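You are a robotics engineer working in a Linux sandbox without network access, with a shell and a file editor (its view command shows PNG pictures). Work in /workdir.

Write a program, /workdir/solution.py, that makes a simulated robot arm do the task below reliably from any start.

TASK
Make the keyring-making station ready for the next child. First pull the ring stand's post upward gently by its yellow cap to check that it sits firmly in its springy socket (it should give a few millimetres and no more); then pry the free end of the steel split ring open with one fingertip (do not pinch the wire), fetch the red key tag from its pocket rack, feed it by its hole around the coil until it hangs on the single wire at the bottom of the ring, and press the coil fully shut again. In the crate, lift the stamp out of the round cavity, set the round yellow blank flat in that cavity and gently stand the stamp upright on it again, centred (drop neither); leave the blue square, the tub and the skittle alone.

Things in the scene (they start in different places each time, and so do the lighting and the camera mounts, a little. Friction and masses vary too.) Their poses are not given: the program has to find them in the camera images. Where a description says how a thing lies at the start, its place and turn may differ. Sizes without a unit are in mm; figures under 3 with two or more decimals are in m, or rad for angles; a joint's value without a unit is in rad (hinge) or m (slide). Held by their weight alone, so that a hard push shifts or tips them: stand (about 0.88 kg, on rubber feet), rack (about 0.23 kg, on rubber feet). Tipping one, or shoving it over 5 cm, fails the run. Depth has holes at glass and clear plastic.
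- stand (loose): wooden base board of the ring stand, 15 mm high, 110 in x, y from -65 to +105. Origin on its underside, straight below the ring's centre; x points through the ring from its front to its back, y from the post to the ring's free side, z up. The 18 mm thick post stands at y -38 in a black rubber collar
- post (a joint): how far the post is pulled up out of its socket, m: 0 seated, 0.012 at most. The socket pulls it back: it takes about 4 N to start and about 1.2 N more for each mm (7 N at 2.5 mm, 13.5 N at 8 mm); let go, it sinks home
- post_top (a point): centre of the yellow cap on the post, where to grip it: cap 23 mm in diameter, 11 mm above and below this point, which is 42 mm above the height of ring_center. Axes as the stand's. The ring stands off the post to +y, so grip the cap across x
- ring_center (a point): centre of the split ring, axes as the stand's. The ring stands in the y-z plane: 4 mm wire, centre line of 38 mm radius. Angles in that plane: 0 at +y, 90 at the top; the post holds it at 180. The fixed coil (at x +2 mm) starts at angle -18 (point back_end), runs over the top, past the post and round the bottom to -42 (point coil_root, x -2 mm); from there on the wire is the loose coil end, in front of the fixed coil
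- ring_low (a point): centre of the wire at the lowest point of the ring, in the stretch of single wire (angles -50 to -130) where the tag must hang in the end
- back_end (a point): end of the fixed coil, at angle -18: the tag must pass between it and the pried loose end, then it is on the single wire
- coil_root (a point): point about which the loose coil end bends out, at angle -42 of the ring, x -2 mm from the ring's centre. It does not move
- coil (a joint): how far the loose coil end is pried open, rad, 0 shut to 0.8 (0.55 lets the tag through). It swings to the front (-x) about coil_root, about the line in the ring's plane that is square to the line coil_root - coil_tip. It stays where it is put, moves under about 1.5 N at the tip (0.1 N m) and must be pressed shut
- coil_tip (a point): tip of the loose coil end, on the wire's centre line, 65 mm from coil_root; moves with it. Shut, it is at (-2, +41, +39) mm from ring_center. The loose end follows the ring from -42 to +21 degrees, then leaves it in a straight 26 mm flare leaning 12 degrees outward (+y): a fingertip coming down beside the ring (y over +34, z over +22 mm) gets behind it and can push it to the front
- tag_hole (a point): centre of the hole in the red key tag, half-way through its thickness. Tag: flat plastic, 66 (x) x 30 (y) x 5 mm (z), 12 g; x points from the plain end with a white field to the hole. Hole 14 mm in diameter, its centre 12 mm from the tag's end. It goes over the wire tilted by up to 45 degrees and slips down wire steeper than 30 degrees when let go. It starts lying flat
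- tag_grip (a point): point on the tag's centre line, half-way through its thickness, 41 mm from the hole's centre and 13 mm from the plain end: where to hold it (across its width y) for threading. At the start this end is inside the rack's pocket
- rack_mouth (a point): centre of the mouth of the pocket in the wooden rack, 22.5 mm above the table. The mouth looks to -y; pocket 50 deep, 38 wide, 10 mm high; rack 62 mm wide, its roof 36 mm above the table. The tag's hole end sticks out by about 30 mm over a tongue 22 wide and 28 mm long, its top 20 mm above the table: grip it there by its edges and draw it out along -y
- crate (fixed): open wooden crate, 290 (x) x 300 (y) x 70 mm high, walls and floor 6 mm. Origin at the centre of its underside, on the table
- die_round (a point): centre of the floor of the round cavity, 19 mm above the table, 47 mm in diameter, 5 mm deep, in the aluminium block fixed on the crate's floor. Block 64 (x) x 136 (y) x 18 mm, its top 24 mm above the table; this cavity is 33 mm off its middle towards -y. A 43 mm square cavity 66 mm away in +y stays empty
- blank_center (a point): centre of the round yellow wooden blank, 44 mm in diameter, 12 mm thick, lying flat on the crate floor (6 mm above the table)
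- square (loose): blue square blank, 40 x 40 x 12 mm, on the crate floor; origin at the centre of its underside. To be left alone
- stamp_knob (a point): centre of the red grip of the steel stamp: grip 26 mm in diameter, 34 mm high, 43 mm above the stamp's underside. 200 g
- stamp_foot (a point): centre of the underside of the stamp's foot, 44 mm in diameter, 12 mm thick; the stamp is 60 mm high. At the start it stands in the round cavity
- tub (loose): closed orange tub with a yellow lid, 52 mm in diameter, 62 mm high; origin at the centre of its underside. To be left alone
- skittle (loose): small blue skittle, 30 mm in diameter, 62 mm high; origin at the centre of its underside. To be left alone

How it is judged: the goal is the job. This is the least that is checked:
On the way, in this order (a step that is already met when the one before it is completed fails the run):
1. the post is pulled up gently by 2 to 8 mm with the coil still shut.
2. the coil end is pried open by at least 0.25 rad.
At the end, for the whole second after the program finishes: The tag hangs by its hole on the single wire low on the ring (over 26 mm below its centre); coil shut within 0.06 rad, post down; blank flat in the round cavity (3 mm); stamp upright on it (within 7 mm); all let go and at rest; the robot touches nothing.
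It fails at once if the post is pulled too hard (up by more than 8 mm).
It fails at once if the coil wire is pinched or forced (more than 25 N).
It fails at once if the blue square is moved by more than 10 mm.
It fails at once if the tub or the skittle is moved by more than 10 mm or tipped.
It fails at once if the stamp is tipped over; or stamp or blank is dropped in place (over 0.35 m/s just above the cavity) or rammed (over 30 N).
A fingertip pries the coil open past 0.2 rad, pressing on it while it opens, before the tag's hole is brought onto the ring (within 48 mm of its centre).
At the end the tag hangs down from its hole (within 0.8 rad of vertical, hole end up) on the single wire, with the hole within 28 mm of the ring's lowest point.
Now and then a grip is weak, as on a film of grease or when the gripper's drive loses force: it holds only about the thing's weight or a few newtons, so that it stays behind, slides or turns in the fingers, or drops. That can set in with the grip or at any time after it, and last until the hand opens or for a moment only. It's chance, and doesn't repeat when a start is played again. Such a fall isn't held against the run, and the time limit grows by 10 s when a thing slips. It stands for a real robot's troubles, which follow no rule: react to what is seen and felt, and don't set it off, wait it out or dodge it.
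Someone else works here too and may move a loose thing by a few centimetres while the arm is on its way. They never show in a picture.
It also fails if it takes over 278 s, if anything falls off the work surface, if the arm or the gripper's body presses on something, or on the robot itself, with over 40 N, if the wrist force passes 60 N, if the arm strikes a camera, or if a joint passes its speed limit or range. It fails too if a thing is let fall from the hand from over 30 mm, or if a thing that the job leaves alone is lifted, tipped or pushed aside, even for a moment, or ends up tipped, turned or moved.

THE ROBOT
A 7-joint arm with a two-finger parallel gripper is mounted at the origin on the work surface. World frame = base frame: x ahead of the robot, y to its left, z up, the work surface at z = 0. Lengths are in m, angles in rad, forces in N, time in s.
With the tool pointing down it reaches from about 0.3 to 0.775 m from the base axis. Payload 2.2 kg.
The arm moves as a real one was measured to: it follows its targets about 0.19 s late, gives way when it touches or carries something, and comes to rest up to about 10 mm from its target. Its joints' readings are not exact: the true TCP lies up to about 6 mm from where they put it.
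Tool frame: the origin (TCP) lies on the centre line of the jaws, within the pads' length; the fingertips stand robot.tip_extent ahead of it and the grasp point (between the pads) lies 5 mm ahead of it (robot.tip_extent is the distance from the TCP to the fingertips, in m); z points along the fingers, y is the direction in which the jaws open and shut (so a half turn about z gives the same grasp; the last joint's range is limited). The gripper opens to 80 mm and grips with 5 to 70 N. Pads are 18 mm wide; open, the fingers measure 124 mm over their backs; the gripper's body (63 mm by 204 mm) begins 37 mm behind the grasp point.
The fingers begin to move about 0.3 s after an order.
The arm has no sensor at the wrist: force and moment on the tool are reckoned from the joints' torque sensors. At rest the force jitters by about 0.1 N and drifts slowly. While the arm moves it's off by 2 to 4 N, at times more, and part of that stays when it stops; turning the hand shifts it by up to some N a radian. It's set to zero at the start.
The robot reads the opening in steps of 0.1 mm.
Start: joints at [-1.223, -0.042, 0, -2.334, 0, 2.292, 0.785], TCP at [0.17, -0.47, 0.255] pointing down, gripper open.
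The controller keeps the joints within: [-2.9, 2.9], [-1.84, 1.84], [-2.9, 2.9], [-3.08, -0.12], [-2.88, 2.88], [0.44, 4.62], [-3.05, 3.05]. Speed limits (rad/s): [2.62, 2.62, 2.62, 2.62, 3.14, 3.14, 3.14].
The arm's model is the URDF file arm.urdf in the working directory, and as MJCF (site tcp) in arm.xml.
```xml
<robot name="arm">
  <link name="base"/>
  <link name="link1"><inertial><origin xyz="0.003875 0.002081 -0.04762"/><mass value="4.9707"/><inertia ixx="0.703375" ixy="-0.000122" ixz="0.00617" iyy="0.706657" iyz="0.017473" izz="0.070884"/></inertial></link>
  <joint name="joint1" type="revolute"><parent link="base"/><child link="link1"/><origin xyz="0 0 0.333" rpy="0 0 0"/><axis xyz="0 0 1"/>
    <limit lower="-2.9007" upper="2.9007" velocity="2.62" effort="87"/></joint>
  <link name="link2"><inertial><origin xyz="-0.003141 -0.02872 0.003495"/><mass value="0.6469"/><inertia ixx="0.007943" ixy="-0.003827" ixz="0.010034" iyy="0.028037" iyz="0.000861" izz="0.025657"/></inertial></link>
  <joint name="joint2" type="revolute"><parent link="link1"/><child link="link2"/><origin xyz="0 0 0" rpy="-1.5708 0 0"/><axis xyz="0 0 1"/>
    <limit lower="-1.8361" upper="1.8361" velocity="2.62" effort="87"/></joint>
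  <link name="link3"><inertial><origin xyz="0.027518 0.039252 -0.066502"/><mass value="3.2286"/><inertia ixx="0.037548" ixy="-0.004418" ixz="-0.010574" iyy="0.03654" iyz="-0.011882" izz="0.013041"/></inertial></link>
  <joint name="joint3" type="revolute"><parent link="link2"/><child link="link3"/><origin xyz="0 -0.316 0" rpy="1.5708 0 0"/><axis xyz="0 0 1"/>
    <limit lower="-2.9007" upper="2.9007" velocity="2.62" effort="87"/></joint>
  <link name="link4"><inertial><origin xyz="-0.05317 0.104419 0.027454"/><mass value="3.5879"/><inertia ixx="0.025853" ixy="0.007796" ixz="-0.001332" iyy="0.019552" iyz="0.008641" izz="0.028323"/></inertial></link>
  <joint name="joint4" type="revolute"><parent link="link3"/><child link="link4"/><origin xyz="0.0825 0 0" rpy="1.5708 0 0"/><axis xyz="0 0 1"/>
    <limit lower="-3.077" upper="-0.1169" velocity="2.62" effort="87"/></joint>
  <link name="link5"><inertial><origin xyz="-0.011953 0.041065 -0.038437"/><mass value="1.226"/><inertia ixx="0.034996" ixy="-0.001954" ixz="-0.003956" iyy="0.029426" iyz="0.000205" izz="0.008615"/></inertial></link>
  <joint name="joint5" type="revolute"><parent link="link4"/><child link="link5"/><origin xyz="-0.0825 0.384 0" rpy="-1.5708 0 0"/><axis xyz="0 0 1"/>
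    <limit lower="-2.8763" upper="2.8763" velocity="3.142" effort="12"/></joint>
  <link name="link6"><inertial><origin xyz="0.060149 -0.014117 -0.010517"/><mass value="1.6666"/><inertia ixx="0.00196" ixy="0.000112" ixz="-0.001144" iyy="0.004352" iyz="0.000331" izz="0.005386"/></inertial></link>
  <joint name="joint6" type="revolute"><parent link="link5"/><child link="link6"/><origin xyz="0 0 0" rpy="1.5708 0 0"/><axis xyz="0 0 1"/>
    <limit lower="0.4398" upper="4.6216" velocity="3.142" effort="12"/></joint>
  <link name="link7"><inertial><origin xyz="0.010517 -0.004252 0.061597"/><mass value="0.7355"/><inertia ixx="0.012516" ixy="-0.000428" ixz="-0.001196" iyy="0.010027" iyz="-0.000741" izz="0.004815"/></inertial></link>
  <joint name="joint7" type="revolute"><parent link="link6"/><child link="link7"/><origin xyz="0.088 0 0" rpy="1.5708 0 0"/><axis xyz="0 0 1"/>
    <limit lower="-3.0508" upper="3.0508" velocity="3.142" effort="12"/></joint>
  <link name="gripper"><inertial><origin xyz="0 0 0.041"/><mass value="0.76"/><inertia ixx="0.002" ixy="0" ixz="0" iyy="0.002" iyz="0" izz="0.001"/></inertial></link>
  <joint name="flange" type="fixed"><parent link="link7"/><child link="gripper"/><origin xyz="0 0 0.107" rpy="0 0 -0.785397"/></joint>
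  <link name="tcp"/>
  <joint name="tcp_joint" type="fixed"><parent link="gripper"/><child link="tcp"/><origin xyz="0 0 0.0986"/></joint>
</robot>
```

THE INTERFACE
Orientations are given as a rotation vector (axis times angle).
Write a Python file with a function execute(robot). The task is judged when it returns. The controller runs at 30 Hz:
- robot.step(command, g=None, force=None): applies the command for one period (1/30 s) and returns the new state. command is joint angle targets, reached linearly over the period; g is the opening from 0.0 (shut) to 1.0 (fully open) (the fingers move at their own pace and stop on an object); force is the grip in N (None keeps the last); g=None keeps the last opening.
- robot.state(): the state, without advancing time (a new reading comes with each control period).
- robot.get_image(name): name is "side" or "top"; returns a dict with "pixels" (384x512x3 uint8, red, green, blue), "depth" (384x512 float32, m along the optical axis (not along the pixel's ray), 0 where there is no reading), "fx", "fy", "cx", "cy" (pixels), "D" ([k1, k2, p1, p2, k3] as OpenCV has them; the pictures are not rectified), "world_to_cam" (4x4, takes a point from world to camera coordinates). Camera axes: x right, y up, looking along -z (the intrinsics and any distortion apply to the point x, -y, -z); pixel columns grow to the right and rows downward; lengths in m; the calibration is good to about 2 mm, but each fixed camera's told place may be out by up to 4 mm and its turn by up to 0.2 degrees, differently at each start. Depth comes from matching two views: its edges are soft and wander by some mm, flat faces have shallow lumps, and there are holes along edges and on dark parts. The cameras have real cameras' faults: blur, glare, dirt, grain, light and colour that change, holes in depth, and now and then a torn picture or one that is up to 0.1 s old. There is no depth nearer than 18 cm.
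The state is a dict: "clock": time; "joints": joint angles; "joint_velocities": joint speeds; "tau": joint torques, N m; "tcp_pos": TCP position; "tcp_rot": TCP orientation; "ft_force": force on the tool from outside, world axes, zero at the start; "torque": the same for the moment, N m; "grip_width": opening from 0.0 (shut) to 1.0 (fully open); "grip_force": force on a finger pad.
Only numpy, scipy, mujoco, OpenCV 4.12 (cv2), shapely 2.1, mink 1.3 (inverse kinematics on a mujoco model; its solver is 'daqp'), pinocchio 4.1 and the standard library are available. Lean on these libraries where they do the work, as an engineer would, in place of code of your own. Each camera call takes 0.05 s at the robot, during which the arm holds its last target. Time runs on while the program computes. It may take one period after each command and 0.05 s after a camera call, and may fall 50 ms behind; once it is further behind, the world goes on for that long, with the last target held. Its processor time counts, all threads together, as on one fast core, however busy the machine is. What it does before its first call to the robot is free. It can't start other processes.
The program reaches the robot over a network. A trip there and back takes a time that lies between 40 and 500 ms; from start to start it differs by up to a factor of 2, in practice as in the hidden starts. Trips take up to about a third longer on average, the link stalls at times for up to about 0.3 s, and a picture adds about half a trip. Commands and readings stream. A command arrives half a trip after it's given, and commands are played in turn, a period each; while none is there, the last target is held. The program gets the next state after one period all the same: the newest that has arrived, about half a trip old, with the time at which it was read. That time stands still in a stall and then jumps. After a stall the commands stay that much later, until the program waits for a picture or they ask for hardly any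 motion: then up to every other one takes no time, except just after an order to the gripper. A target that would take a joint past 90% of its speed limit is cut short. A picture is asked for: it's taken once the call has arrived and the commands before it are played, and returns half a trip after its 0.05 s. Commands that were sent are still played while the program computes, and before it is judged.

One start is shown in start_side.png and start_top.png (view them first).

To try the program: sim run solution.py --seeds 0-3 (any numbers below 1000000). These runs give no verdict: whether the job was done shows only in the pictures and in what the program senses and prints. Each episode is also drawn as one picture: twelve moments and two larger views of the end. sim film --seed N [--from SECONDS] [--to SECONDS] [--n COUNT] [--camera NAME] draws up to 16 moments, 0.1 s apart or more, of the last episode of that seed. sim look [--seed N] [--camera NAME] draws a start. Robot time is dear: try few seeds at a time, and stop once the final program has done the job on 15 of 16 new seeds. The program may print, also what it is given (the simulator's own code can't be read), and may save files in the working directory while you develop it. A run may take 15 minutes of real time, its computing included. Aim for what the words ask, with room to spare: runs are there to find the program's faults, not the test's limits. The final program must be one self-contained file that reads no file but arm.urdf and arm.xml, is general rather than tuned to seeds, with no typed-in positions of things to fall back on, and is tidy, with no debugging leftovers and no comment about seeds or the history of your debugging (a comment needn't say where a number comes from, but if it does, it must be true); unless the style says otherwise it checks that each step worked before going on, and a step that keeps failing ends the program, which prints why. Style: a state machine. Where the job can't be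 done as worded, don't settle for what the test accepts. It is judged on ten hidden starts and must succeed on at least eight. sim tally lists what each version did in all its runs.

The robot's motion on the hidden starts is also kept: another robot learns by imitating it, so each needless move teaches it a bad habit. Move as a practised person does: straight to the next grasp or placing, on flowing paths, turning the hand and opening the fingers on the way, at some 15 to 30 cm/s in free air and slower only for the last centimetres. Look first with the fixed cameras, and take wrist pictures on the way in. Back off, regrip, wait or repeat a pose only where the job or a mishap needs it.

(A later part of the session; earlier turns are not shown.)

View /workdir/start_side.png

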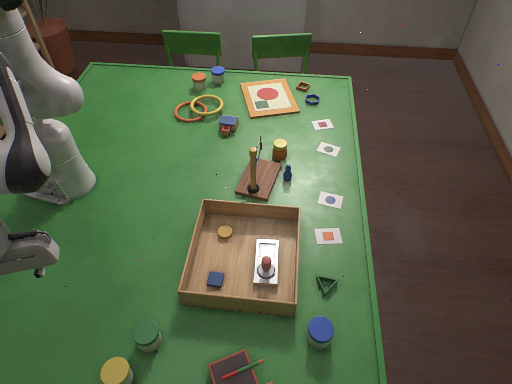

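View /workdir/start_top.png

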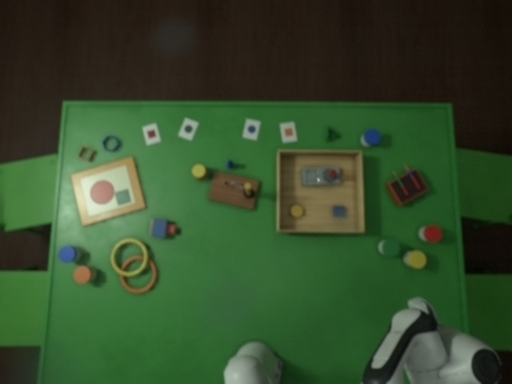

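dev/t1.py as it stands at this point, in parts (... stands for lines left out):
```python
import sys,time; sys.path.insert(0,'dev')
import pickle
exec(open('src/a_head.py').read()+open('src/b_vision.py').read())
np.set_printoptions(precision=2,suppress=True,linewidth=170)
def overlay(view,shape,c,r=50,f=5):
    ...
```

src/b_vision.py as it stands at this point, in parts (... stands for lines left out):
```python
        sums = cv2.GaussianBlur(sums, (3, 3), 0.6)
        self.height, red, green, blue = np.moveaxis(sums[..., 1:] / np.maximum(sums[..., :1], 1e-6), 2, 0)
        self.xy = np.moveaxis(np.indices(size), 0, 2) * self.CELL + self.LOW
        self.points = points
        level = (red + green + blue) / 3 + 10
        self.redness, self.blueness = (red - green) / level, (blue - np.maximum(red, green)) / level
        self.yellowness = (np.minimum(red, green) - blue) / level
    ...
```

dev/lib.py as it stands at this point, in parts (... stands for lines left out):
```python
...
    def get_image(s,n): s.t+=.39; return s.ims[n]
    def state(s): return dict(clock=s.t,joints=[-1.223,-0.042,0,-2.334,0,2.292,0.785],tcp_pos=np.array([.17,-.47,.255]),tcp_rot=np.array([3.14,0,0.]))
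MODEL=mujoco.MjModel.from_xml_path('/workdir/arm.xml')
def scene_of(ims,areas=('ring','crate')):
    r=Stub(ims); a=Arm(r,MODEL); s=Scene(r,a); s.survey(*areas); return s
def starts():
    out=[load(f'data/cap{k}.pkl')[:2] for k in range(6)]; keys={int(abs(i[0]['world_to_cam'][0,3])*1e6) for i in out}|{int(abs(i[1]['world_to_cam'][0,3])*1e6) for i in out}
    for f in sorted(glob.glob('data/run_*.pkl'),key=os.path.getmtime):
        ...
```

```bash
cd /workdir; export OMP_NUM_THREADS=1 OPENBLAS_NUM_THREADS=1; mkdir -p old; cp src/*.py old/; python - <<'E'
exec(open('dev/ed.py').read())
sub(A,"box((-48, -18), (-10, 10), (up,))","box((-49, -21), (-10, 10), (up,))")
sub(A,"HOLE_OUT = 18 * MM  # from the rack's mouth to the hole, at the start","HOLE_OUT = 18 * MM  # from the rack's mouth to the hole, at the start")
sub(A,"RING_HEIGHT = 135 * MM","BOARD_TOP, RING_HEIGHT = 15 * MM, 135 * MM")
between(A,"def sticking_out(",None,'''def rack_shape(rack, eye):
    """The rack with the end of the tag that sticks out of it."""
    tag = [(colour, np.minimum(points, (1, 0, 1))) for colour, points in tag_shape(tag_in_rack(HOLE_OUT), rack.inv()(eye))]
    return placed(rack, RACK + tag + RACK_ROOF)

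''')
open('src/b_vision.py','a').write('''

def search_blank_on_block(m, on_block):
    return m.search([(m.yellowness, circle(15), circle(0))], 20, [0], on_block)


def search_tag(m, before, allowed):
    """Looks for something red that was not there `before`."""
    change = m.redness - cv2.dilate(before.redness, np.ones((2, 2)))
    fresh = np.clip(np.where(m.seen & before.seen, change, 0), 0, 0.6) * m.between(-20, 50)
    return m.search([(fresh / 0.6, rectangle((-33, 33), (-15, 15)), rectangle((-45, 45), (-27, 27)))], 56,
                    degrees_range(0, 180, 10), allowed)
''')
sub(B,"        self.points = points\n","        self.points, self.seen = points, sums[..., 0] > 0.2\n")
between(S,"class Scene:","    def hand(self",'''def flat_distance(a, b):
    return norm((a - b)[:2])


class Scene:
    """Poses of the things, in the frame of the top camera's calibration."""

    def __init__(self, robot, arm):
        self.robot, self.arm = robot, arm
        self.first = {}  # by camera: the last survey's picture
        self.shifts = {}  # by area: where the side camera sees the world, against the top camera
        self.map = self.first_map = self.survey_pixels = None
        self.stand = self.rack = self.tag = self.crate = self.die = self.stamp = self.blank = self.square = None
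        self.coil = 0.0
        self.hole_out = HOLE_OUT

    def look(self, area, *cameras):
        views = [View(name, self.robot.get_image(name), self.first.get(name)) for name in cameras]
        self.arm.state = self.robot.state()
        for view in views:
            if view.name == 'side' and area in self.shifts:
                view.shift = self.shifts[area]
        return views

    @contextmanager
    def survey(self, area):
        """Maps the table, with the arm out of the way.  Gives both pictures, and then keeps them."""
        top, = self.look(area, 'top')
        started = self.arm.state['clock']
        side, = self.look(area, 'side')
        self.map = Map(top, self.arm.skeleton())
        if self.crate is None:
            trip = (self.arm.state['clock'] - started - 0.05) / 1.5
            self.arm.lag = round(min(trip, 0.5) / DT) + 3
            self.first_map, self.crate = self.map, found('crate', search_crate(self.map), 0.2)
        yield side, top
        self.first = {'side': side, 'top': top}
        self.survey_pixels = side.rgb.copy()
        side.shift = self.shifts['ring']
        side.erase(placed(self.stand, loose_end_shape(self.coil)))

    def inside_crate(self, margin):
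        return (CRATE_HALF - np.abs(self.map.local(self.crate))).min(2) > margin

    def near(self, point, distance):
        return np.linalg.norm(self.map.xy - point[:2], axis=2) < distance

    def register(self, area, side, top, shape, guess):
        """Fits a shape's pose together with the area's shift between the two cameras."""
        across = side.to_camera.R[:2]
        side.shift = np.zeros(3)

        def scene(v, view):
            return placed(nudged(guess, v[:3]).moved((view is side) * v[3:] @ across), shape)
        values, match = fit([side, top], scene, np.zeros(5), (0.01, 0.01, 0.1, 0.01, 0.01))
        if min(match) < 0.1 or norm(values[3:]) > 0.02:
            raise Setback(f'the two cameras disagree about the {area}')
        side.shift = self.shifts[area] = values[3:] @ across
        return nudged(guess, values[:3])

    @staticmethod
    def refine(views, shape, pose, spread, front=(), **options):
        """Fits the shape's place on its level; returns it and the best match.  `front` is drawn over the shape."""
        values, match = fit(views, lambda v, _: placed(nudged(pose, v), shape) + list(front), np.zeros(len(spread)),
                            spread, focus=[colour for colour, _ in shape], **options)
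        return nudged(pose, values), max(match)

    def find_stand(self, side, top):
        guess = found('ring stand', search_stand(self.map), 0.4)
        self.stand = self.register('ring', side, top, stand_shape(self.coil), guess)

    def find_rack(self, side, top):
        guess = found('rack', search_rack(self.map, ~self.inside_crate(0)), 0.35)
        post = placed(self.stand, POST)
        values, _ = fit([side, top], lambda v, view: rack_shape(nudged(guess, v), view.eye) + post, np.zeros(3),
                        (0.01, 0.01, 0.15), focus=('rack side', 'rack front', 'roof'), blurs=(1.5, 1.5, 0.7, 0.7, 0, 0))
        self.rack = nudged(guess, values)

    def level_near_ring(self, point):
        """Height of what lies under a point: the stand's board or the table."""
        x, y, _ = self.stand.inv()(point) / MM
        return BOARD_TOP * rectangle((-55, 55), (-65, 105))(x, y)

    def find_loose_tag(self, side, top):
        """Pose of a tag that has left its pocket and lies somewhere, or None."""
        middle, score = search_tag(self.map, self.first_map, self.near(self.stand.p, 0.3) & ~self.inside_crate(0))
        print('loose tag', middle.p, middle.yaw, score)
        if score < 0.15:
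            return None
        levels = [self.level_near_ring(middle.p)] + [TONGUE_TOP] * (flat_distance(middle.p, self.rack.p) < 0.05)
        post = hiding(placed(self.stand, POST))
        results = []
        for level in levels:
            for end in (0, np.pi):
                guess = middle @ planar(0, 0, end, level + TAG_THICKNESS / 2)

                def pose(v):
                    return nudged(guess, v[:3]).moved(v[3] * Z) @ Pose((21 * MM, 0, 0))
                values, match = fit([side, top], lambda v, view: tag_shape(pose(v), view.eye) + post, np.zeros(4),
                                    (0.008, 0.008, 0.2, 0.003), blurs=(2.2, 2.2, 1.2, 1.2, 0.5, 0, 0), backdrop=True)
                results.append((np.mean(match), pose(values)))
                print('   ', match, pose(values).p, pose(values).yaw)
        match, tag = max(results, key=lambda result: result[0])
        return tag if match > 0.2 else None

    def find_die(self, side, top):
        """Finds the block by way of the stamp that stands in its cavity at the start."""
        guess = found('die block', search_die(self.map, self.crate, self.inside_crate(0.025)), 0.4)
        self.die = self.register('crate', side, top, DIE + placed(Pose(CAVITY_FLOOR * Z), STAMP), guess)
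        self.stamp = self.die.moved(CAVITY_FLOOR * Z)
        self.crate, _ = self.refine([side, top], CRATE, self.crate, (0.01, 0.01, 0.1))

    def over_block(self, points, margin):
        x, y = np.moveaxis((points[..., :2] - self.die.p[:2]) @ self.die.R[:2, :2] / MM, -1, 0)
        return rectangle((-32 - margin, 32 + margin), (-35 - margin, 101 + margin))(x, y)

    def find_stamp(self, side, top, blank_laid):
        guess = found('stamp upright', search_stamp(self.map, self.inside_crate(0.02)), 0.3)
        for _ in range(2):
            off_cavity = flat_distance(guess.p, self.die.p)
            level = BLOCK_TOP if self.over_block(guess.p, 0) else CRATE_FLOOR
            if off_cavity < (20 * MM if blank_laid else 4 * MM):
                level = CAVITY_FLOOR + BLANK_THICKNESS * blank_laid
            guess, match = self.refine([side, top], STAMP, planar(*guess.p[:2], z=level), (0.008, 0.008))
        print('stamp', guess.p, match)
        self.stamp = found('stamp upright', (guess, match), 0.25)

    def find_blank(self, side, top):
        """Finds the blank, and the blue square that the hand must keep clear of."""
        free = self.inside_crate(0.025) & ~self.near(self.stamp.p, 0.038)
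        floor = free & ~self.over_block(self.map.xy, 16)
        self.square = found('blue square', search_square(self.map, floor), 0.2)
        guess, yellowness = search_blank_on_block(self.map, free & self.over_block(self.map.xy, -12))
        print('on block', guess.p, yellowness)
        if yellowness > 0.35:
            guess = guess.moved((BLOCK_TOP - 2 * MM) * Z)
        else:
            guess = found('blank', search_blank(self.map, floor), 0.2).moved(CRATE_FLOOR * Z)
        self.blank, _ = self.refine([side, top], BLANK, guess, (0.008, 0.008))

''')
between(S,"    def sight_hand","    def has_moved",'''    def sight_hand(self, side):
        """Measures where the cameras see the upright hand against where the joints put it."""
        values, (match,) = fit([side], lambda v, _: self.hand(np.r_[v, 0]), (0, 0), (0.01, 0.01),
                               focus=('body', 'pad', 'finger'), backdrop=True)
        print('hand', (self.arm.offset + np.r_[values, 0]) / MM, match)
        if match < 0.3 or norm(self.arm.offset[:2] + values) > 0.02:
            raise Setback('cannot make out the hand')
        self.arm.offset = self.arm.offset + np.r_[values, 0]

''')
between(S,"    def sight_coil","    def obstacles",'''    def sight_coil(self, side, guesses, behind=(), front=()):
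        """Measures how far the coil stands open."""
        post = hiding(placed(self.stand, POST))

        def scene(v, _):
            return list(behind) + placed(self.stand, loose_end_shape(v[0])) + post + list(front)
        results = [fit([side], scene, (guess,), (0.15,), ('loose end',), (0.7, 0.7, 0, 0, 0), backdrop=True)
                   for guess in guesses]
        print('coil', results)
        return max(results, key=lambda result: result[1])[0][0]

    def sight_held_tag(self, views, grip):
        """Measures how far the hand is from where the joints put it, and how it holds the tag."""
        tool, hand = self.arm.tool(), self.hand()
        wire = placed(self.stand, loose_end_shape(self.coil))
        near, far = (hand[:2], hand[2:4]) if tool.R[1, 1] > 0 else (hand[2:4], hand[:2])

        def held(v):
            return Pose(grip.p[2] * Z, turn(Y, v[3])) @ Pose(-grip.p[2] * Z) @ grip @ Pose(v[4] * X)

        def scene(v, view):
            behind, front = ([], far + near) if view.name == 'top' else (far, near)
            shift = Pose(v[:3])
            return (wire + placed(shift, behind) + tag_shape(shift @ tool @ held(v), view.eye)
                    + placed(shift, front + hand[4:]))
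        values, match = fit(views, scene, np.zeros(5), (0.006, 0.006, 0.006, 0.1, 0.006), ('tag', 'tag side', 'pad'),
                            (2.2, 2.2, 1.2, 1.2, 0.5, 0, 0, 0), backdrop=True)
        return values[:3], held(values), min(match)

    def tag_hangs(self, side):
        """Whether the tag is seen hanging from the bottom of the ring."""
        post = hiding(placed(self.stand, POST))

        def scene(v, view):
            hanging = Pose((0, v[0], -RING_RADIUS - 5 * MM), turn(Z, np.pi / 2 + v[1]) @ turn(Y, -np.pi / 2))
            return tag_shape(self.stand @ hanging, view.eye) + post
        values, (match,) = fit([side], scene, (0, 0), (0.004, 0.2), blurs=(0.7, 0.7, 0, 0), backdrop=True)
        print('hangs', values, match)
        return match > 0.3

''')
sub(S,"        return np.vstack([clutter, self.stand(stand)])","        return np.vstack([clutter, self.stand(stand), self.stamp(cylinder(26, (60,), n=6))])")
between(S,"    boxes = [((0, half","    local =",'''    boxes = [((0, half, -2), (9, half + 15, 13.6)), ((0, half + 3, -33), (10.5, half + 24, -2)),
             ((0, 0, -65), (17, 97, -32.4)), ((0, 0, -65), (18.5, 101.5, -36)), ((0, 0, -108), (21, 104, -65)),
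             ((0, 0, -108), (26, 55, -60)), ((0, 0, -150), (33, 90, -100)), ((0, 0, -300), (46, 46, -100))]
    boxes += [load] if load else []
''')
sub(S,'''of the points."""
    half''','''of the points.

    The hand is a set of boxes (in mm) that are mirrored in the tool's x and y; `load` is one more.
    """
    half''')

# arm
between(C,"# Postures use","NO_PUSH =","ELBOW_UP, ELBOW_OUT = 0.0, -1.3  # angles of the third joint\n")
between(C,"    def joints_for","    def correct",'''    def joints_for(self, pose, elbow):
        """Joint angles for a pose, with the third joint at `elbow` and the wrist unflipped."""
        bearing = np.arctan2(pose.p[1], pose.p[0])
        wrist = np.clip(bearing + np.pi / 4 - to_coordinates(pose)[3], -2.8, 2.8)
        configuration = mink.Configuration(self.model, np.array([bearing - elbow, 0.5, elbow, -2.4, 0, 2.8, wrist]))
        for _ in range(25):
            self.solve(configuration, pose, np.where(np.arange(7) == 2, elbow, configuration.q))
        return configuration.q

    def can_take(self, pose):
        """Whether a pose is in reach, with the wrist well short of lying straight, where it would lock."""
        wrist = pose.p - 0.23 * pose.R[:, 2]
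        return norm(wrist[:2]) < 0.73 and self.joints_for(pose, ELBOW_UP)[5] < np.pi - 0.35

''')
between(C,"def in_reach","ELBOW_UP, ELBOW_OUT =","")
s=open('src/c_arm.py').read()
for a,b in (("def plan(self, legs, posture, ease)","def plan(self, legs, elbow, ease)"),("if posture is not None","if elbow is not None"),("poses[-1], posture)","poses[-1], elbow)"),("if posture is None","if elbow is None"),("push=None, posture=None","push=None, elbow=None"),("to `posture` on","to `elbow` on"),("self.plan(legs, posture, ease)","self.plan(legs, elbow, ease)")):
    assert a in s,a; s=s.replace(a,b)
open('src/c_arm.py','w').write(s)
sub(C,"        self.states.append(self.state)\n","        self.states.append(self.state)\n        self.least_pad_force = min(self.least_pad_force, self.pad_force())\n")
sub(C,"        self.opening, self.grip_force = MAX_OPENING, 20.0\n","        self.opening, self.grip_force = MAX_OPENING, 20.0\n        self.least_pad_force = 0.0  # since the fingers closed\n")
between(C,"    def wait_for_fingers",None,'''    def wait_for_fingers(self):
        """Waits until the closing fingers have arrived or have stopped on something."""
        def done():
            recent = list(self.states)[-4:]
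            still = self.drift(3) < np.inf and np.ptp([s['grip_width'] for s in recent]) < 0.003
            return still and min(s['grip_force'] for s in recent) > 0.3 or self.width() < self.opening + MM
        self.wait(2.2, done)
        self.least_pad_force = self.pad_force()

    def slipping(self):
        """Whether the grip has given way at any time since the fingers closed."""
        return self.least_pad_force < 0.5 * self.grip_force

''')
E
cat > src/e_job.py <<'E'

# ---------------------------------------------------------------- the job

FAST, BRISK, SLOW, CREEP = 0.27, 0.12, 0.045, 0.02
TRIES = 4
COIL_OPEN_ENOUGH, COIL_SHUT = 0.66, 0.045
DRAWN_OUT = 47 * MM  # from the rack's mouth to the tag's hole; much further and the tag tips off the tongue
TAG_LOAD = ((0, 0, 6), (50, 15, 14))
RIM_GRIP = 8.5 * MM  # height on the blank's rim about which it turns between the pads

# The tag's way onto the ring: shift of its hole from the wire along the tag (mm), then its pitch,
# yaw and roll (degrees), at each distance along the wire from the tip (mm).
FEED = {0: (0, 44, 0, 0), 26: (0, 44, 0, 0), 38: (0, 46, 0, 0), 50: (-1.5, 47, 0, 2), 57: (-3, 47, 0, 10),
        66: (-0.6, 43, -22, 14), 76: (0, 40, -36, 12)}
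BEFORE_TIP = -18


def feed_pose(distance, coil):
    """The tag's pose in the ring's frame; a negative distance is before the wire's tip."""
    loose = coil_swing(coil)(LOOSE_END)
    lead_in = loose[0] + (loose[0] - loose[1]) / norm(loose[0] - loose[1]) * 0.05
    wire = np.vstack([lead_in, loose, ring_points(np.arange(-50, -91, -10), -2 * MM)])
    along = np.r_[0, np.cumsum(np.linalg.norm(np.diff(wire, axis=0), axis=1))] / MM - 50
    shift, pitch, yaw, roll = (np.interp(distance, list(FEED), column) for column in zip(*FEED.values()))
    R = Rotation.from_euler('ZYX', (yaw, -pitch, -roll), degrees=True).as_matrix()
    return Pose([np.interp(distance, along, column) for column in wire.T], R) @ Pose(shift * MM * X)


def heading(bearing):
    return np.array([np.cos(bearing), np.sin(bearing), 0])


def leaning(point, bearing, lean):
    """Tool pose whose wrist leans towards `bearing`, with the jaws level."""
    return tool_pose(point, bearing, turn(np.cross(Z, heading(bearing)), lean))


def corner_grasp(point, bearing, lean):
    """A leaning grasp that has the pads' lowest corners at about `point`."""
    cos, sin = np.cos(lean), np.sin(lean)
    middle = point + 9 * MM * ((cos + sin) * Z - (cos - sin) * min(1, 2 * lean) * heading(bearing))
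    return leaning(middle, bearing, lean) @ Pose(-GRASP * Z)


class Job:
    """The states.  Each returns the next one, or raises a Setback."""

    def __init__(self, robot, model):
        self.arm = Arm(robot, model)
        self.scene = Scene(robot, self.arm)
        self.post_checked = self.blank_laid = False
        self.tag_grip = None  # the tag's pose in the tool frame, while it is held
        self.offset_at_ring = self.arm.offset

    def run(self):
        state, setbacks = self.survey, Counter()
        while state is not None:
            try:
                state = state()
            except Setback as setback:
                name = state.__name__
                setbacks[name] += 1
                print(f'{self.arm.state["clock"]:.0f} s, {name}: {setback}')
                if setbacks[name] == TRIES:
                    print(f'Giving up: {name} has failed {TRIES} times.')
                    return
                state = setback.then or state
        print('The station is ready.')

    # -- moves that the states share

    def nearer_way_round(self, *poses):
        """The poses as they are, or all with the hand half turned, whichever turns the wrist less."""
        def turning(option):
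            angles = [self.arm.joints_for(pose, ELBOW_UP)[6] for pose in option]
            now = self.arm.reference.q[6]
            return np.abs(np.diff([now, *angles, now])).sum() + 10 * (np.abs(angles).max() > 2.5)
        return min(poses, [pose @ Pose(R=turn(Z, np.pi)) for pose in poses], key=turning)

    def travel(self, goal, first=(), elbow=ELBOW_UP, until=None):
        """Goes through the legs `first` and on to `goal`, in an arc that is no higher than it has to be."""
        arm, points = self.arm, self.scene.obstacles()
        start = first[-1][0] if first else arm.aim()
        a, b = to_coordinates(start), to_coordinates(goal)
        points = points[np.all((points > np.minimum(a, b)[:3] - 0.25) & (points < np.maximum(a, b)[:3] + 0.25), 1)]
        hand = max(arm.opening, arm.width()), TAG_LOAD if self.tag_grip else None
        at_start, at_goal = clearance([start, goal], points, *hand) - 2 * MM
        heights = [height for height in np.arange(0.1, 0.27, 0.02) if height > min(a[2], b[2])]
        arcs = []
        for height, share in [(0, 0.3), *product(heights, (0.25, 0))]:
            knots = np.array([a, a + share * (b - a), b - share * (b - a), b])
            knots[1:3, 2] = np.maximum(knots[1:3, 2], height)
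            samples = np.vstack([np.linspace(p, q, n) for p, q, n in zip(knots, knots[1:], (5, 10, 5))])
            gone, to_go = (np.linalg.norm(samples[:, :3] - end[:3], axis=1) for end in (a, b))
            needed = np.minimum(np.minimum(at_start + 0.15 * gone, at_goal + 0.15 * to_go), 0.025)
            arcs.append((np.min(clearance(map(from_coordinates, samples), points, *hand) - needed), knots))
            if arcs[-1][0] > 0:
                break
        _, knots = max(arcs, key=lambda arc: arc[0])
        return arm.move(*first, *[(from_coordinates(knot), FAST) for knot in knots[1:]], elbow=elbow, until=until)

    def hover(self, pose, area, first=()):
        """Goes to an upright pose just above a thing and sights the hand; returns the picture."""
        self.travel(pose, first)
        self.arm.wait(0.1)
        side, = self.scene.look(area, 'side')
        self.scene.sight_hand(side)
        return side

    def draw_back(self):
        """Goes towards the arm's base and across, where the arm hides nothing of its work."""
        now = self.arm.aim()
        self.travel(tool_pose((0.33, -0.1 * np.sign(now.p[1]), 0.25), np.pi / 2), [(now @ Pose(-0.04 * Z), BRISK)])
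        self.arm.wait(0.2)

    def descend(self, pose, then):
        """Lowers the open hand round a thing, unless a finger meets something on the way."""
        arm = self.arm
        start = arm.aim()

        def touching():
            return arm.pad_force() > 1
        legs = (pose.moved(min(0.012, start.p[2] - pose.p[2]) * Z), 2 * SLOW), (pose, SLOW)
        if arm.move(*legs, until=touching) or arm.settle(until=touching):
            arm.move((start, BRISK))
            raise Setback('a finger met something on the way down', then)

    def grasp(self, what, width, force, then):
        """Closes on something `width` wide, and opens again if it is not between the fingers."""
        opening = self.arm.opening
        self.arm.grip(width - 12 * MM, force)
        self.arm.wait_for_fingers()
        if not self.holds(width):
            self.release(opening)
            raise Setback(f'the {what} is not between the fingers', then)

    def holds(self, width):
        return abs(self.arm.width() - width) < 3 * MM

    def release(self, opening):
        arm = self.arm
        arm.grip(opening)
        free = min(max(arm.width() + 2 * MM, opening - 20 * MM), opening - MM)
        arm.wait(2, lambda: arm.width() > free)

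    def at_ring(self, x, y, tip_z):
        """Upright tool pose with the jaws across the ring's plane, from the fingertips' place in its frame."""
        stand = self.scene.stand
        return tool_pose(stand((x, y, tip_z + TIP)), stand.yaw + np.pi / 2)

    def hover_at_ring(self, pose):
        side = self.hover(pose.moved(0.04 * Z), 'ring')
        self.offset_at_ring = self.arm.offset
        self.check_stand(side)

    def check_stand(self, side):
        if self.scene.has_moved(side, placed(self.scene.stand, BOARD + POST)):
            raise Setback('the stand has been moved', self.review_ring)

    # -- looking

    def survey(self):
        scene = self.scene
        with scene.survey(None) as views:
            scene.find_stand(*views)
            scene.find_rack(*views)
            scene.find_die(*views)
            scene.find_blank(*views)
        return self.pull_post

    def review_ring(self):
        """After a mishap, sees how things stand at the ring and goes on from there."""
        scene = self.scene
        self.arm.offset = self.offset_at_ring
        self.draw_back()
        with scene.survey('ring') as (side, top):
            scene.find_stand(side, top)
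            if self.post_checked:
                scene.coil = scene.sight_coil(side, np.arange(0.75, 0, -0.18))
            if self.tag_grip:
                return self.bring_tag if scene.coil > COIL_OPEN_ENOUGH else self.put_tag_down
            scene.find_rack(side, top)
            drawn = scene.hole_out > HOLE_OUT
            scene.tag = scene.find_loose_tag(side, top) if drawn else None
            if drawn and scene.tag is None and scene.tag_hangs(side):
                return self.shut_coil
        if not self.post_checked:
            return self.pull_post
        return self.fetch_tag() if scene.coil > COIL_OPEN_ENOUGH else self.pry_coil

    def fetch_tag(self):
        """The state that fetches the tag from where it was last seen."""
        scene = self.scene
        if scene.tag is not None:
            x, y, z = scene.rack.inv()(scene.tag.p)
            if abs(x) > 8 * MM or not -56 * MM < y < 0 or z < 14 * MM:
                return self.pick_tag_up
            scene.hole_out = -y
        return self.draw_tag

    def review_crate(self):
        """After a mishap, sees how things stand in the crate and goes on from there."""
        scene = self.scene
        self.draw_back()
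        with scene.survey('crate') as views:
            covered = flat_distance(scene.blank.p, scene.die.p) < 8 * MM
            scene.find_stamp(*views, covered)
            if scene.stamp.p[2] < BLOCK_TOP + 3 * MM:
                scene.find_blank(*views)
        self.blank_laid &= flat_distance(scene.blank.p, scene.die.p) < 3.5 * MM
        if not self.blank_laid:
            return self.park_stamp if scene.over_block(scene.stamp.p, 20) else self.lay_blank
        return self.replace_stamp if flat_distance(scene.stamp.p, scene.die.p) > 3 * MM else None

    # -- the ring

    def pull_post(self):
        arm, scene = self.arm, self.scene
        arm.grip(44 * MM)
        grasp = self.at_ring(*CAP[:2], CAP[2] - 8 * MM)
        self.hover_at_ring(grasp)
        self.descend(grasp, self.review_ring)
        with arm.yielding(X, Y, Z):
            self.grasp('cap', CAP_DIAMETER, 60, self.review_ring)
        lift, force = 3.2 * MM, 7.8
        start, seated = arm.aim(), arm.tool().p[2]
        # The stand's weight acts beside the post: bear its moment, too, so that the board stays level.
        pull = wrench(force * Z, scene.stand.R @ mm(0, 45, 0))
        with arm.yielding(Z):
            if not arm.move((start.moved(lift * Z), 0.003), push=pull,
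                            until=lambda: arm.slipping() or arm.tool().p[2] > seated + 7 * MM):
                arm.come_to_rest()
            rise = arm.tool().p[2] - seated
            arm.move((start, 0.007), push=NO_PUSH, ease=0.3)
            arm.come_to_rest()
        slid = arm.tool().p[2] - seated
        slipped = arm.slipping() or (rise > 4.8 * MM and slid > 0.8 * MM)
        self.release(44 * MM)
        if slipped:
            raise Setback('the cap has slipped')
        if not 2.5 * MM < rise < 7 * MM:
            raise Setback(f'the post gives {rise / MM:.1f} mm, not a few')
        print(f'The post gives {rise / MM:.1f} mm at about {force:.0f} N.')
        self.post_checked = True
        return self.pry_coil

    def pry_coil(self):
        """With the ring between the open fingers, the back finger's tip draws the flare to the front."""
        arm, scene = self.arm, self.scene
        opening = 44 * MM
        arm.grip(opening)
        arc = [coil_swing(angle)(COIL_ROOT + (COIL_TIP - COIL_ROOT) * 0.86 + mm(2, 3.5, 0))
               for angle in np.linspace(max(scene.coil, 0), COIL_OPEN, 9)]

        def fingertip_at(point):
            return self.at_ring(point[0] - opening / 2, *point[1:])
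        start = fingertip_at(arc[0] + max(opening / 2 + arc[0][0], 12 * MM) * X)
        if abs(scene.stand.inv()(arm.aim().p)[0]) > 0.005 or arm.aim().p[2] > start.p[2] + 0.01:
            self.hover_at_ring(start)
        arm.move((start, BRISK), (fingertip_at(arc[0] + 4 * MM * X), SLOW))
        arm.move(*[(fingertip_at(point), 0.03) for point in arc])
        arm.settle(patience=0.8)
        end = fingertip_at(arc[-1])
        arm.move((end.moved(scene.stand.R @ mm(5, 0, 8)), SLOW), (end.moved(scene.stand.R @ mm(5, 0, 45)), BRISK))
        side, = scene.look('ring', 'side')
        scene.coil = scene.sight_coil(side, (0.76, 0.55), behind=scene.hand())
        if scene.coil < COIL_OPEN_ENOUGH:
            raise Setback('the coil is not open far enough', self.review_ring)
        return self.fetch_tag()

    def draw_tag(self):
        """Draws the tag out by its hole end as far as the tongue will carry it."""
        arm, scene = self.arm, self.scene
        arm.grip(46 * MM)
        outward = -scene.rack.R[:, 1]
        point = scene.rack(tag_in_rack(HOLE_OUT).p) + (TIP - GRASP - 3 * MM) * Z
        tall = scene.obstacles()
        tall = tall[tall[:, 2] > 0.045]
        # The hand rolls a little if its body would come down on something beside the rack.
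        options = [tool_pose(point, scene.rack.yaw + np.pi / 2, turn(outward, roll)) @ Pose(-GRASP * Z)
                   for roll in np.radians([0, 3, -3, 6, -6])]
        grasp = max(options, key=lambda pose: min(8 * MM, *clearance(
            [pose.moved(shift * outward) for shift in mm(-5, 10, 25, 40)], tall, 46 * MM)))
        if scene.has_moved(self.hover(grasp.moved(0.035 * Z), 'ring'), placed(scene.rack, RACK + RACK_ROOF)):
            raise Setback('the rack has been moved', self.review_ring)
        self.descend(grasp, self.review_ring)
        if scene.hole_out < DRAWN_OUT - 5 * MM:
            self.grasp('tag', TAG_WIDTH, 20, self.review_ring)
            arm.move((grasp.moved((DRAWN_OUT - scene.hole_out) * outward), SLOW))
            arm.settle()
            scene.hole_out, came = DRAWN_OUT, self.holds(TAG_WIDTH)
            self.release(44 * MM)
            if not came:
                raise Setback('the tag has stayed behind', self.review_ring)
        return self.take_tag

    def take_tag(self):
        """Slides the fingers back towards the tag's plain end, takes it there and brings it to the ring."""
        arm, scene = self.arm, self.scene
        outward = -scene.rack.R[:, 1]
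        grasp = arm.aim().moved((scene.rack.inv()(arm.aim().p)[1] + 13.5 * MM) * outward)
        arm.move((grasp, SLOW))
        arm.settle()
        self.grasp('tag', TAG_WIDTH, 40, self.review_ring)
        self.hold_tag(scene.rack @ tag_in_rack(scene.hole_out - 2 * MM))
        out = grasp.moved(0.032 * outward)
        try:
            return self.bring_tag([(out, 0.08), (out.moved(0.025 * Z), BRISK)])
        except Setback as setback:
            if arm.aim().p[2] > grasp.p[2] + 3 * MM:
                raise
            arm.move((grasp, SLOW))
            self.let_tag_go()
            raise Setback(setback) from None

    def pick_tag_up(self):
        """Takes the tag from where it has fallen.  If it cannot be taken well there, it is first put down elsewhere."""
        arm, scene = self.arm, self.scene
        arm.grip(46 * MM)
        tag, points = scene.tag, scene.obstacles()
        options = []
        for lean, along, end in product(np.radians([0, 25, 45]), mm(-36, -20, -46, 0), (np.pi, 0)):
            fingers = [tag((along + x, y, 0)) for x in mm(-9, 9) for y in mm(-28, 28)]
            tips = max(*map(scene.level_near_ring, fingers), tag.p[2] - 7 * MM) + 1.5 * MM
            grasp = corner_grasp(np.r_[tag((along, 0, 0))[:2], tips], tag.yaw + end, lean)
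            way_in = [grasp @ Pose(-back * Z) for back in mm(0, 20, 40)]
            options.append((min(8 * MM, *clearance(way_in, points, 46 * MM)), grasp))
            if options[-1][0] == 8 * MM and arm.can_take(grasp):
                break
        else:
            raise Setback('there is no room for the hand at the tag', self.review_ring)
        grasp, = self.nearer_way_round(grasp)
        self.travel(grasp @ Pose(-0.04 * Z))
        self.descend(grasp, self.review_ring)
        self.grasp('tag', TAG_WIDTH, 40, self.review_ring)
        self.hold_tag(tag)
        levels = [scene.level_near_ring(tag((x, y, 0))) for x in mm(-54, 12) for y in mm(-28, 28)]
        lift = [(grasp @ Pose(-0.04 * Z), BRISK)]
        if lean == 0 and along == -36 * MM and np.ptp(levels) == 0 and self.tag_grip.p[0] < 0:
            return self.bring_tag(lift)
        arm.move(*lift)
        return self.put_tag_down

    def hold_tag(self, tag):
        along, _, depth = (self.arm.tool().inv() @ tag).p
        self.tag_grip = tool_pose((along, 0, min(depth, TIP - 2 * MM)), np.pi)

    def let_tag_go(self):
        self.tag_grip = None
        self.release(46 * MM)

    def put_tag_down(self):
        """Lays the tag flat on a free part of the table, however it hangs in the fingers."""
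        arm, scene = self.arm, self.scene
        arm.offset = self.offset_at_ring
        spot = tool_pose(np.r_[scene.free_spot(arm.aim().p), TIP + 2 * MM], np.pi / 2)

        def lost():
            return not self.holds(TAG_WIDTH)
        if not self.travel(spot.moved(mm(0, -30, 55)), until=lost):
            arm.grip(arm.opening, 5)
            arm.move((spot.moved(mm(0, -5, 8)), 2 * SLOW), (spot, SLOW), until=lost)
        self.let_tag_go()
        return self.review_ring

    def holding_tag_at(self, distance):
        return self.scene.stand @ feed_pose(distance, self.scene.coil) @ self.tag_grip.inv()

    def bring_tag(self, first=()):
        """Brings the tag's hole before the wire's tip.  The elbow swings out, or the wrist would lie straight."""
        arm = self.arm
        if self.travel(self.holding_tag_at(BEFORE_TIP), first, ELBOW_OUT, arm.slipping) or arm.settle(1.5 * MM, until=arm.slipping):
            raise Setback('the tag is slipping', self.put_tag_down)
        return self.aim_tag

    def aim_tag(self):
        """Sights the tag and the wire together, and lines the hole up with the tip."""
        arm, scene = self.arm, self.scene
        side, top = scene.look('ring', 'side', 'top')
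        self.check_stand(side)
        shift, grip, match = scene.sight_held_tag([side, top], self.tag_grip)
        print('tag', shift / MM, grip.p / MM, grip.R[2, 0], match)
        if match < 0.25 or abs(grip.R[2, 0]) > 0.25 or norm(grip.p[:2]) < 21 * MM:
            raise Setback('the tag does not sit well in the fingers', self.put_tag_down)
        arm.offset, self.tag_grip = arm.offset + shift, grip
        in_front = tag_shape(arm.tool() @ grip, side.eye) + scene.hand()
        stand, match = scene.refine([side, top], stand_shape(scene.coil), scene.stand, (0.003, 0.003, 0.03), in_front, blurs=(0.7, 0, 0))
        print('stand', (stand.p - scene.stand.p) / MM, stand.yaw - scene.stand.yaw, match)
        scene.stand = stand
        scene.coil = scene.sight_coil(side, (scene.coil,), front=in_front)
        if scene.coil < COIL_OPEN_ENOUGH - 0.04:
            raise Setback('the coil is no longer open far enough', self.put_tag_down)
        arm.move((self.holding_tag_at(-9), SLOW))
        arm.settle()
        return self.thread_tag

    def thread_tag(self):
        """Feeds the tag round the coil to the single wire and lowers it until the wire bears it."""
        arm, scene = self.arm, self.scene
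        way = {distance: self.holding_tag_at(distance) for distance in range(-4, 77, 4)}
        start, free = arm.tool(), arm.force()

        def stopped():
            entering = norm(arm.tool().p - start.p) < 0.022
            struck = (free - arm.force(3)) @ start.R[:, 2] > 4
            return (entering and (struck or arm.slipping())) or arm.held_back(6 * MM)
        with arm.yielding(X, Y, Z):
            hangs = not arm.move(*[(pose, 0.035 if 4 < distance < 45 else CREEP) for distance, pose in way.items()],
                                 until=stopped, ease=0.3)
            if hangs:
                down = -(way[76] @ self.tag_grip).R[:, 0]

                def borne():
                    return arm.error[:3] @ down > 2 * MM
                arm.move((way[76].moved(0.012 * down), 0.015), until=borne, ease=0.2)
                hangs = arm.wait(0.6, borne) or arm.slipping()
            if not hangs:
                reached = min(way, key=lambda distance: norm(way[distance].p - arm.aim().p))
                arm.move(*[(way[distance], SLOW) for distance in range(reached, -5, -4)],
                         (self.holding_tag_at(BEFORE_TIP), SLOW))
        if not hangs:
            arm.settle()
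            raise Setback('the tag has not gone onto the wire', self.put_tag_down if arm.slipping() else self.aim_tag)
        slipped = arm.slipping()
        arm.relax()
        self.let_tag_go()
        if slipped:
            raise Setback('the tag has slipped on the wire', self.review_ring)
        arm.move((arm.aim() @ Pose(-0.03 * Z), SLOW))
        arm.grip(MAX_OPENING)
        arm.offset = self.offset_at_ring
        start = self.pad_on_coil(scene.coil, 9 * MM)
        arm.move((start.moved(scene.stand.R @ mm(0, 40, 10)), BRISK), (start, BRISK), elbow=ELBOW_UP)
        return self.shut_coil

    def pad_on_coil(self, angle, gap=0.0):
        """Pose in which the front finger of the wide-open hand stands `gap` before the coil's tip."""
        x, y, z = coil_swing(angle)(COIL_TIP)
        return self.at_ring(x - 2 * MM - gap + MAX_OPENING / 2, y, z - 8 * MM)

    def shut_coil(self):
        """With the ring between the wide-open fingers, the front finger's pad presses the tip home."""
        arm, scene = self.arm, self.scene
        start = self.pad_on_coil(scene.coil, 9 * MM)
        if norm(arm.aim().p - start.p) > MM:
            arm.grip(MAX_OPENING)
            self.hover_at_ring(start)
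            self.descend(start, self.review_ring)
        arc = [(self.pad_on_coil(angle), 0.035) for angle in np.arange(scene.coil, 0.08, -0.08)]
        arm.move(*arc, (self.pad_on_coil(0, -3 * MM), 0.018), until=lambda: arm.held_back(8 * MM))
        arm.come_to_rest()
        clear = self.pad_on_coil(0, 10 * MM)
        arm.move((clear, SLOW), (clear.moved(0.04 * Z), BRISK))
        side, = scene.look('ring', 'side')
        scene.coil = scene.sight_coil(side, (0.0, 0.2), behind=scene.hand())
        if not scene.tag_hangs(side):
            raise Setback('the tag does not hang at the bottom of the ring', self.review_ring)
        if scene.coil > COIL_SHUT:
            raise Setback('the coil is not shut')
        return self.park_stamp

    # -- the crate

    def crate_obstacles(self):
        scene = self.scene
        corners = (CRATE_HALF - 6 * MM) * [(1, 1), (1, -1), (-1, -1), (-1, 1), (1, 1)]
        outline = np.vstack([np.linspace(a, b, 36) for a, b in zip(corners, corners[1:])])
        walls = np.vstack([np.column_stack([outline, np.full(len(outline), z)]) for z in mm(70, 55, 40)])
        points = [scene.crate(walls), scene.square(cylinder(56, (18,)))]
        if not scene.over_block(scene.stamp.p, 20):
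            points.append(scene.stamp(np.vstack([cylinder(44, (12,), n=8), cylinder(26, (36, 60), n=8)])))
        return np.vstack(points)

    def plan_take(self, points):
        """Grasp on the blank's rim.  The hand is too long to stand upright this low between the walls, so it leans."""
        scene = self.scene
        if not scene.over_block(scene.blank.p, 0):
            points = np.vstack([points, scene.die(box(np.linspace(-32, 32, 5), np.linspace(-35, 101, 9), (24,)))])
        inward = scene.crate.p - scene.blank.p
        turns = degrees_range(-60, 61, 3)
        bearings = np.arctan2(inward[1], inward[0]) + turns
        plans = []
        for lean in degrees_range(18, 59, 4):
            takes = [corner_grasp(scene.blank.p + 5 * MM * Z, bearing, lean) for bearing in bearings]
            room = clearance(takes, points, 60 * MM)
            for i in np.argsort(MM * np.abs(turns) - np.minimum(room, 8 * MM))[:8]:
                if room[i] > 0 and self.arm.can_take(takes[i]):
                    plans.append((room[i], takes[i], bearings[i], lean))
                    break
            if plans and plans[-1][0] > 6 * MM:
                break
        if not plans:
            raise Setback('there is no room for the hand at the blank', self.review_crate)
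        return max(plans, key=lambda plan: plan[0])[1:]

    def plan_blank(self):
        """Tool poses for taking the blank and for laying it, and the angle at which it comes down."""
        scene, points = self.scene, self.crate_obstacles()
        take, bearing, lean = self.plan_take(points)
        from_rim = Pose(-take.inv()(scene.blank.p + RIM_GRIP * Z))
        turns = degrees_range(-132, 133, 6)
        for tilt in np.arange(np.radians(16), lean + 0.05, np.radians(4)):
            lays = [leaning(scene.die.p + (CAVITY_FLOOR + RIM_GRIP) * Z, bearing + angle, lean - tilt) @ from_rim
                    for angle in turns]
            room = clearance(lays, points, 56 * MM)
            for i in np.argsort(3 * MM * np.abs(turns) - np.minimum(room, 12 * MM)):
                if room[i] > 7 * MM and self.arm.can_take(lays[i]):
                    print('blank', np.degrees([lean, tilt, bearing, turns[i]]), room[i])
                    return *self.nearer_way_round(take, lays[i]), -heading(bearing + turns[i]), tilt
        raise Setback('there is no room for the hand at the cavity', self.review_crate)

    def parking_place(self):
        """The nearest place on the crate's floor where the stamp is out of the way."""
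        scene = self.scene
        take, lay, *_ = self.plan_blank()
        spots = scene.crate(box(range(-85, 86, 10), range(-110, 111, 10), (6,)))
        outside_block = np.abs(scene.die.inv()(spots)[:, :2] - mm(0, 33)) - mm(32, 68)
        carry = np.linspace(scene.blank.p, scene.die.p, 12)[:, :2]
        room = np.min([np.linalg.norm(np.maximum(outside_block, 0), axis=1) - 22 * MM,
                       np.linalg.norm(spots[:, :2] - scene.square.p[:2], axis=1) - 54 * MM,
                       np.linalg.norm(spots[:, None, :2] - carry, axis=2).min(1) - 48 * MM], 0)
        stamp = np.vstack([cylinder(44, (12,), n=8), cylinder(26, (36, 60), n=8)])
        for i in np.flatnonzero(room > 0):
            room[i] = min(room[i], clearance([take, lay], spots[i] + stamp, 60 * MM).min())
        best = np.argmax(np.minimum(room, 16 * MM) - 0.02 * np.linalg.norm(spots - scene.die.p, axis=1))
        print('park', room[best], scene.crate.inv()(spots[best]))
        if room[best] < 2 * MM:
            raise Setback('there is no place to stand the stamp', self.review_crate)
        return spots[best]

    def check_place(self, what, views, shape, pose):
        seen, match = self.scene.refine(views, shape, pose, (0.008, 0.008), self.scene.hand())
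        print(what, (seen.p - pose.p) / MM, match)
        if match < 0.2 or norm(seen.p - pose.p) > 4 * MM:
            raise Setback(f'the {what} is not where it should be', self.review_crate)

    def move_stamp(self, place, first=()):
        """Carries the stamp, low down, and stands it with its foot at `place`.  Returns how much higher it stands."""
        arm, scene = self.arm, self.scene
        arm.grip(50 * MM)
        grasp = tool_pose(scene.stamp.p + (KNOB_HEIGHT + 7 * MM) * Z, scene.crate.yaw + np.pi / 2)
        self.check_place('stamp', [self.hover(grasp.moved(0.042 * Z), 'crate', first)], STAMP, scene.stamp)
        self.descend(grasp, self.review_crate)
        self.grasp('stamp', KNOB_DIAMETER, 40, self.review_crate)
        goal = grasp.moved(place - scene.stamp.p)
        height = max(grasp.p[2], goal.p[2], grasp.p[2] + BLOCK_TOP - scene.stamp.p[2]) + 10 * MM
        above = [Pose((*pose.p[:2], height), pose.R) for pose in (grasp, goal)]
        arm.move((grasp.moved(0.001 * Z), CREEP), push=wrench(STAMP_WEIGHT * Z), ease=0.15)
        if (arm.move((above[0], SLOW), (above[1], 0.16), (goal.moved(0.009 * Z), BRISK), until=arm.slipping, ease=0.4)
                or arm.settle(until=arm.slipping)):
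            # Down at once if it is over either end, or else at the lower one, where nothing is in its way.
            now = arm.aim()
            goal = min(grasp, goal, key=lambda pose: pose.p[2] - (flat_distance(pose.p, now.p) < 8 * MM))
            if self.holds(KNOB_DIAMETER):
                arm.move((Pose((*goal.p[:2], now.p[2]), goal.R), BRISK), ease=0.2)
        with arm.yielding(Z):
            legs = [(goal.moved(0.005 * Z), SLOW)] * (arm.aim().p[2] > goal.p[2] + 0.005) + [(goal.moved(-0.003 * Z), CREEP)]
            arm.move(*legs, push=NO_PUSH, until=lambda: not self.holds(KNOB_DIAMETER) or arm.held_back(6 * MM))
            arm.come_to_rest()
        higher, slipped = arm.tool().p[2] - goal.p[2], arm.slipping()
        print('stamp down', higher / MM)
        arm.relax()
        self.release(50 * MM)
        if slipped:
            raise Setback('the stamp has slipped', None if goal is grasp else self.review_crate)
        scene.stamp = Pose(place + higher * Z)
        return higher

    def park_stamp(self):
        self.move_stamp(self.parking_place())
        return self.lay_blank

    def lay_blank(self):
        """Lays the blank edge first: its low edge is slid home against the cavity's wall, then it is pressed flat."""
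        arm, scene = self.arm, self.scene
        take, lay, low_side, tilt = self.plan_blank()
        arm.grip(60 * MM)
        self.travel(take.moved(0.06 * Z), [(arm.aim().moved(0.045 * Z), BRISK)] * (arm.aim().p[2] < 0.1))
        self.check_place('blank', scene.look('crate', 'side', 'top'), BLANK, scene.blank)
        self.descend(take, self.review_crate)
        self.grasp('blank', BLANK_DIAMETER, 7, self.review_crate)
        lay = lay @ take.inv() @ arm.tool()
        # Where the low edge meets the cavity's floor and wall, from the pose `lay`.
        radius, cos, sin = BLANK_DIAMETER / 2, np.cos(tilt), np.sin(tilt)
        floor = radius * sin + RIM_GRIP * (cos - 1)
        wall = CAVITY_DIAMETER / 2 - (BLOCK_TOP - CAVITY_FLOOR) * sin / cos - radius * cos + RIM_GRIP * sin

        def at(along, up):
            return lay.moved(along * low_side + up * Z)

        def lost():
            return arm.slipping() and (flat_distance(arm.aim().p, take.p) < 0.01 or not self.holds(BLANK_DIAMETER))
        short = wall - 7 * MM
        if arm.move((take.moved(0.045 * Z), BRISK), (at(short, floor + 0.035), 0.18), (at(short, floor + 0.01), BRISK),
                    elbow=ELBOW_UP, until=lost):
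            if self.holds(BLANK_DIAMETER):
                arm.move((take, 2 * SLOW), until=lambda: not self.holds(BLANK_DIAMETER))
            self.release(60 * MM)
            raise Setback('the blank has slipped', None if flat_distance(arm.aim().p, take.p) < 0.01 else self.review_crate)
        with arm.yielding(Z):
            arm.move((at(short, floor - 1.5 * MM), CREEP), ease=0.3)
        with arm.yielding(X, Y, Z):
            arm.move((at(wall + 3 * MM, floor - 1.5 * MM), CREEP), ease=0.3)
            arm.move((at(4 * MM, -3 * MM), 0.012), (at(0, -3 * MM), CREEP), push=wrench(-3 * Z), ease=0.3)
            arm.come_to_rest()
        print('blank down', (arm.tool().p - lay.p) / MM, arm.reference.q)
        doubtful = arm.slipping() or arm.tool().p[2] > lay.p[2] + 4 * MM
        arm.relax()
        self.release(56 * MM)
        scene.blank, self.blank_laid = scene.die.moved(CAVITY_FLOOR * Z), True
        if doubtful:
            raise Setback('the blank may not lie in the cavity', self.review_crate)
        return self.replace_stamp

    def replace_stamp(self):
        arm, scene = self.arm, self.scene
        place = scene.die.moved((CAVITY_FLOOR + BLANK_THICKNESS) * Z)
        if self.move_stamp(place.p, [(arm.aim().moved(0.05 * Z), BRISK)] * (arm.aim().p[2] < 0.05)) > 1.8 * MM:
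            scene.blank, self.blank_laid = scene.blank.moved(3 * MM * Z), False
            raise Setback('the stamp stands too high, so the blank is not flat', self.park_stamp)
        arm.move((arm.aim().moved(0.06 * Z), BRISK))
        self.check_place('stamp', scene.look('crate', 'side'), STAMP, place)
        return None


def execute(robot):
    folder = os.path.dirname(os.path.abspath(globals().get('__file__', 'solution.py')))
    Job(robot, mujoco.MjModel.from_xml_path(os.path.join(folder, 'arm.xml'))).run()
E
python - <<'E'
exec(open('/workdir/dev/ed.py').read())
sub(A,"from contextlib import contextmanager\n","from contextlib import contextmanager\nfrom itertools import product\n")
sub(A,"CAP = np.array([0, -38, 42]) * MM","CAP, CAP_DIAMETER = np.array([0, -38, 42]) * MM, 23 * MM")
sub(A,"CAVITY_FLOOR, BLOCK_TOP = 19 * MM, 24 * MM","CAVITY_FLOOR, CAVITY_DIAMETER, BLOCK_TOP = 19 * MM, 47 * MM, 24 * MM")
sub(A,"TAG_PLAIN_END = -54 * MM\n",""); sub(A,"# Key tag, along its x axis from the hole's centre.","# Key tag.  Its origin is the hole's centre.")
sub(S,"    def obstacles(self):",'''    def free_spot(self, point):
        """The nearest place within easy reach where the table is clear all round."""
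        m = self.first_map
        taken = (np.maximum(m.height, self.map.height) > 0.01) | ~m.seen
        room = cv2.distanceTransform((~taken).astype(np.uint8), cv2.DIST_L2, 5) * m.CELL
        reach = np.linalg.norm(m.xy, axis=2)
        spots = m.xy[(room > 0.06) & (reach > 0.38) & (reach < 0.65)][::3]
        obstacles = self.obstacles()
        for spot in sorted(spots, key=lambda spot: flat_distance(spot, point[:2])):
            if clearance([tool_pose((*spot, TIP), yaw) for yaw in (np.pi / 2, np.pi / 3)], obstacles, 46 * MM).min() > 0.015:
                return spot
        raise Setback('there is no free place on the table')

    def obstacles(self):''')
E
python - <<'E'
s=open('/workdir/dev/lib.py').read()
i=s.index('def scene_of'); j=s.index('def starts')
s=s[:i]+'''def scene_of(ims,areas=None):
    j=Job(Stub(ims),MODEL); j.survey(); return j.scene
def replay(D,i):
    """Scene and arm as they were at picture i."""
    j=Job(Stub(D['ims']),MODEL); j.survey(); im=D['ims'][i]; k=im['know']; s=j.scene
    for n,v in k.items():
        if isinstance(v,tuple) and n!='grip': setattr(s,n,Pose(*v))
    s.coil=k['coil']; j.arm.state=im['state']; j.arm.offset=k['offset']; j.arm.reference.update(im['state']['joints']); j.arm.target=j.arm.reported()
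    if 'grip' in k: j.tag_grip=Pose(*k['grip'])
    return j
def seen(j,D,i,area):
    im=D['ims'][i]; v=View(im['name'],im,j.scene.first[im['name']])
    if v.name=='side': v.shift=j.scene.shifts[area]
    return v
'''+s[j:]
open('/workdir/dev/lib.py','w').write(s)
E
dev/build.sh; cat > dev/w.py <<'E'
exec(open('dev/lib.py').read())
def tryit(f,*a):
    try: f(*a)
    except Setback as e: print('      setback',e)
for f in ('run_2_9817','run_1_1020','run_3_3822'):
    D=load(f'data/{f}.pkl'); print('=====',f)
    j=replay(D,7); s=j.scene; side,top=seen(j,D,7,'ring'),seen(j,D,8,'ring')
    print('moved',s.has_moved(side,placed(s.stand,BOARD+POST)))
    sh,g,m=s.sight_held_tag([side,top],j.tag_grip); j.arm.offset=j.arm.offset+sh; fr=tag_shape(j.arm.tool()@g,side.eye)+s.hand()
    for V in ([side,top],[side]):
        t=time.process_time(); st,m=s.refine(V,stand_shape(s.coil),s.stand,(.003,.003,.03),fr,blurs=(.7,0,0)); print('stand',(st.p-s.stand.p)*1e3,st.yaw-s.stand.yaw,m,time.process_time()-t)
    s.sight_coil(side,(s.coil,),front=fr)
    print('not hanging:'); s.tag_hangs(side); s.tag_hangs(seen(j,D,3,'ring'))
    j=replay(D,13); print('after shut:'); j.scene.tag_hangs(seen(j,D,13,'ring'))
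    for i,what,shape in ((14,'stamp',STAMP),(15,'blank',BLANK),(17,'stamp',STAMP),(18,'stamp',STAMP)):
        j=replay(D,i); V=[seen(j,D,k,'crate') for k in ((i,i+1) if what=='blank' else (i,))]; P=getattr(j.scene,what)
        tryit(j.check_place,what,V,shape,P)
        for d in (mm(25,0,0),mm(0,30,0),mm(0,-20,0)): print('    off',end=' '); tryit(j.check_place,what,V,shape,P.moved(d))
E
python dev/w.py 2>&1 | grep -v "setback the"
```

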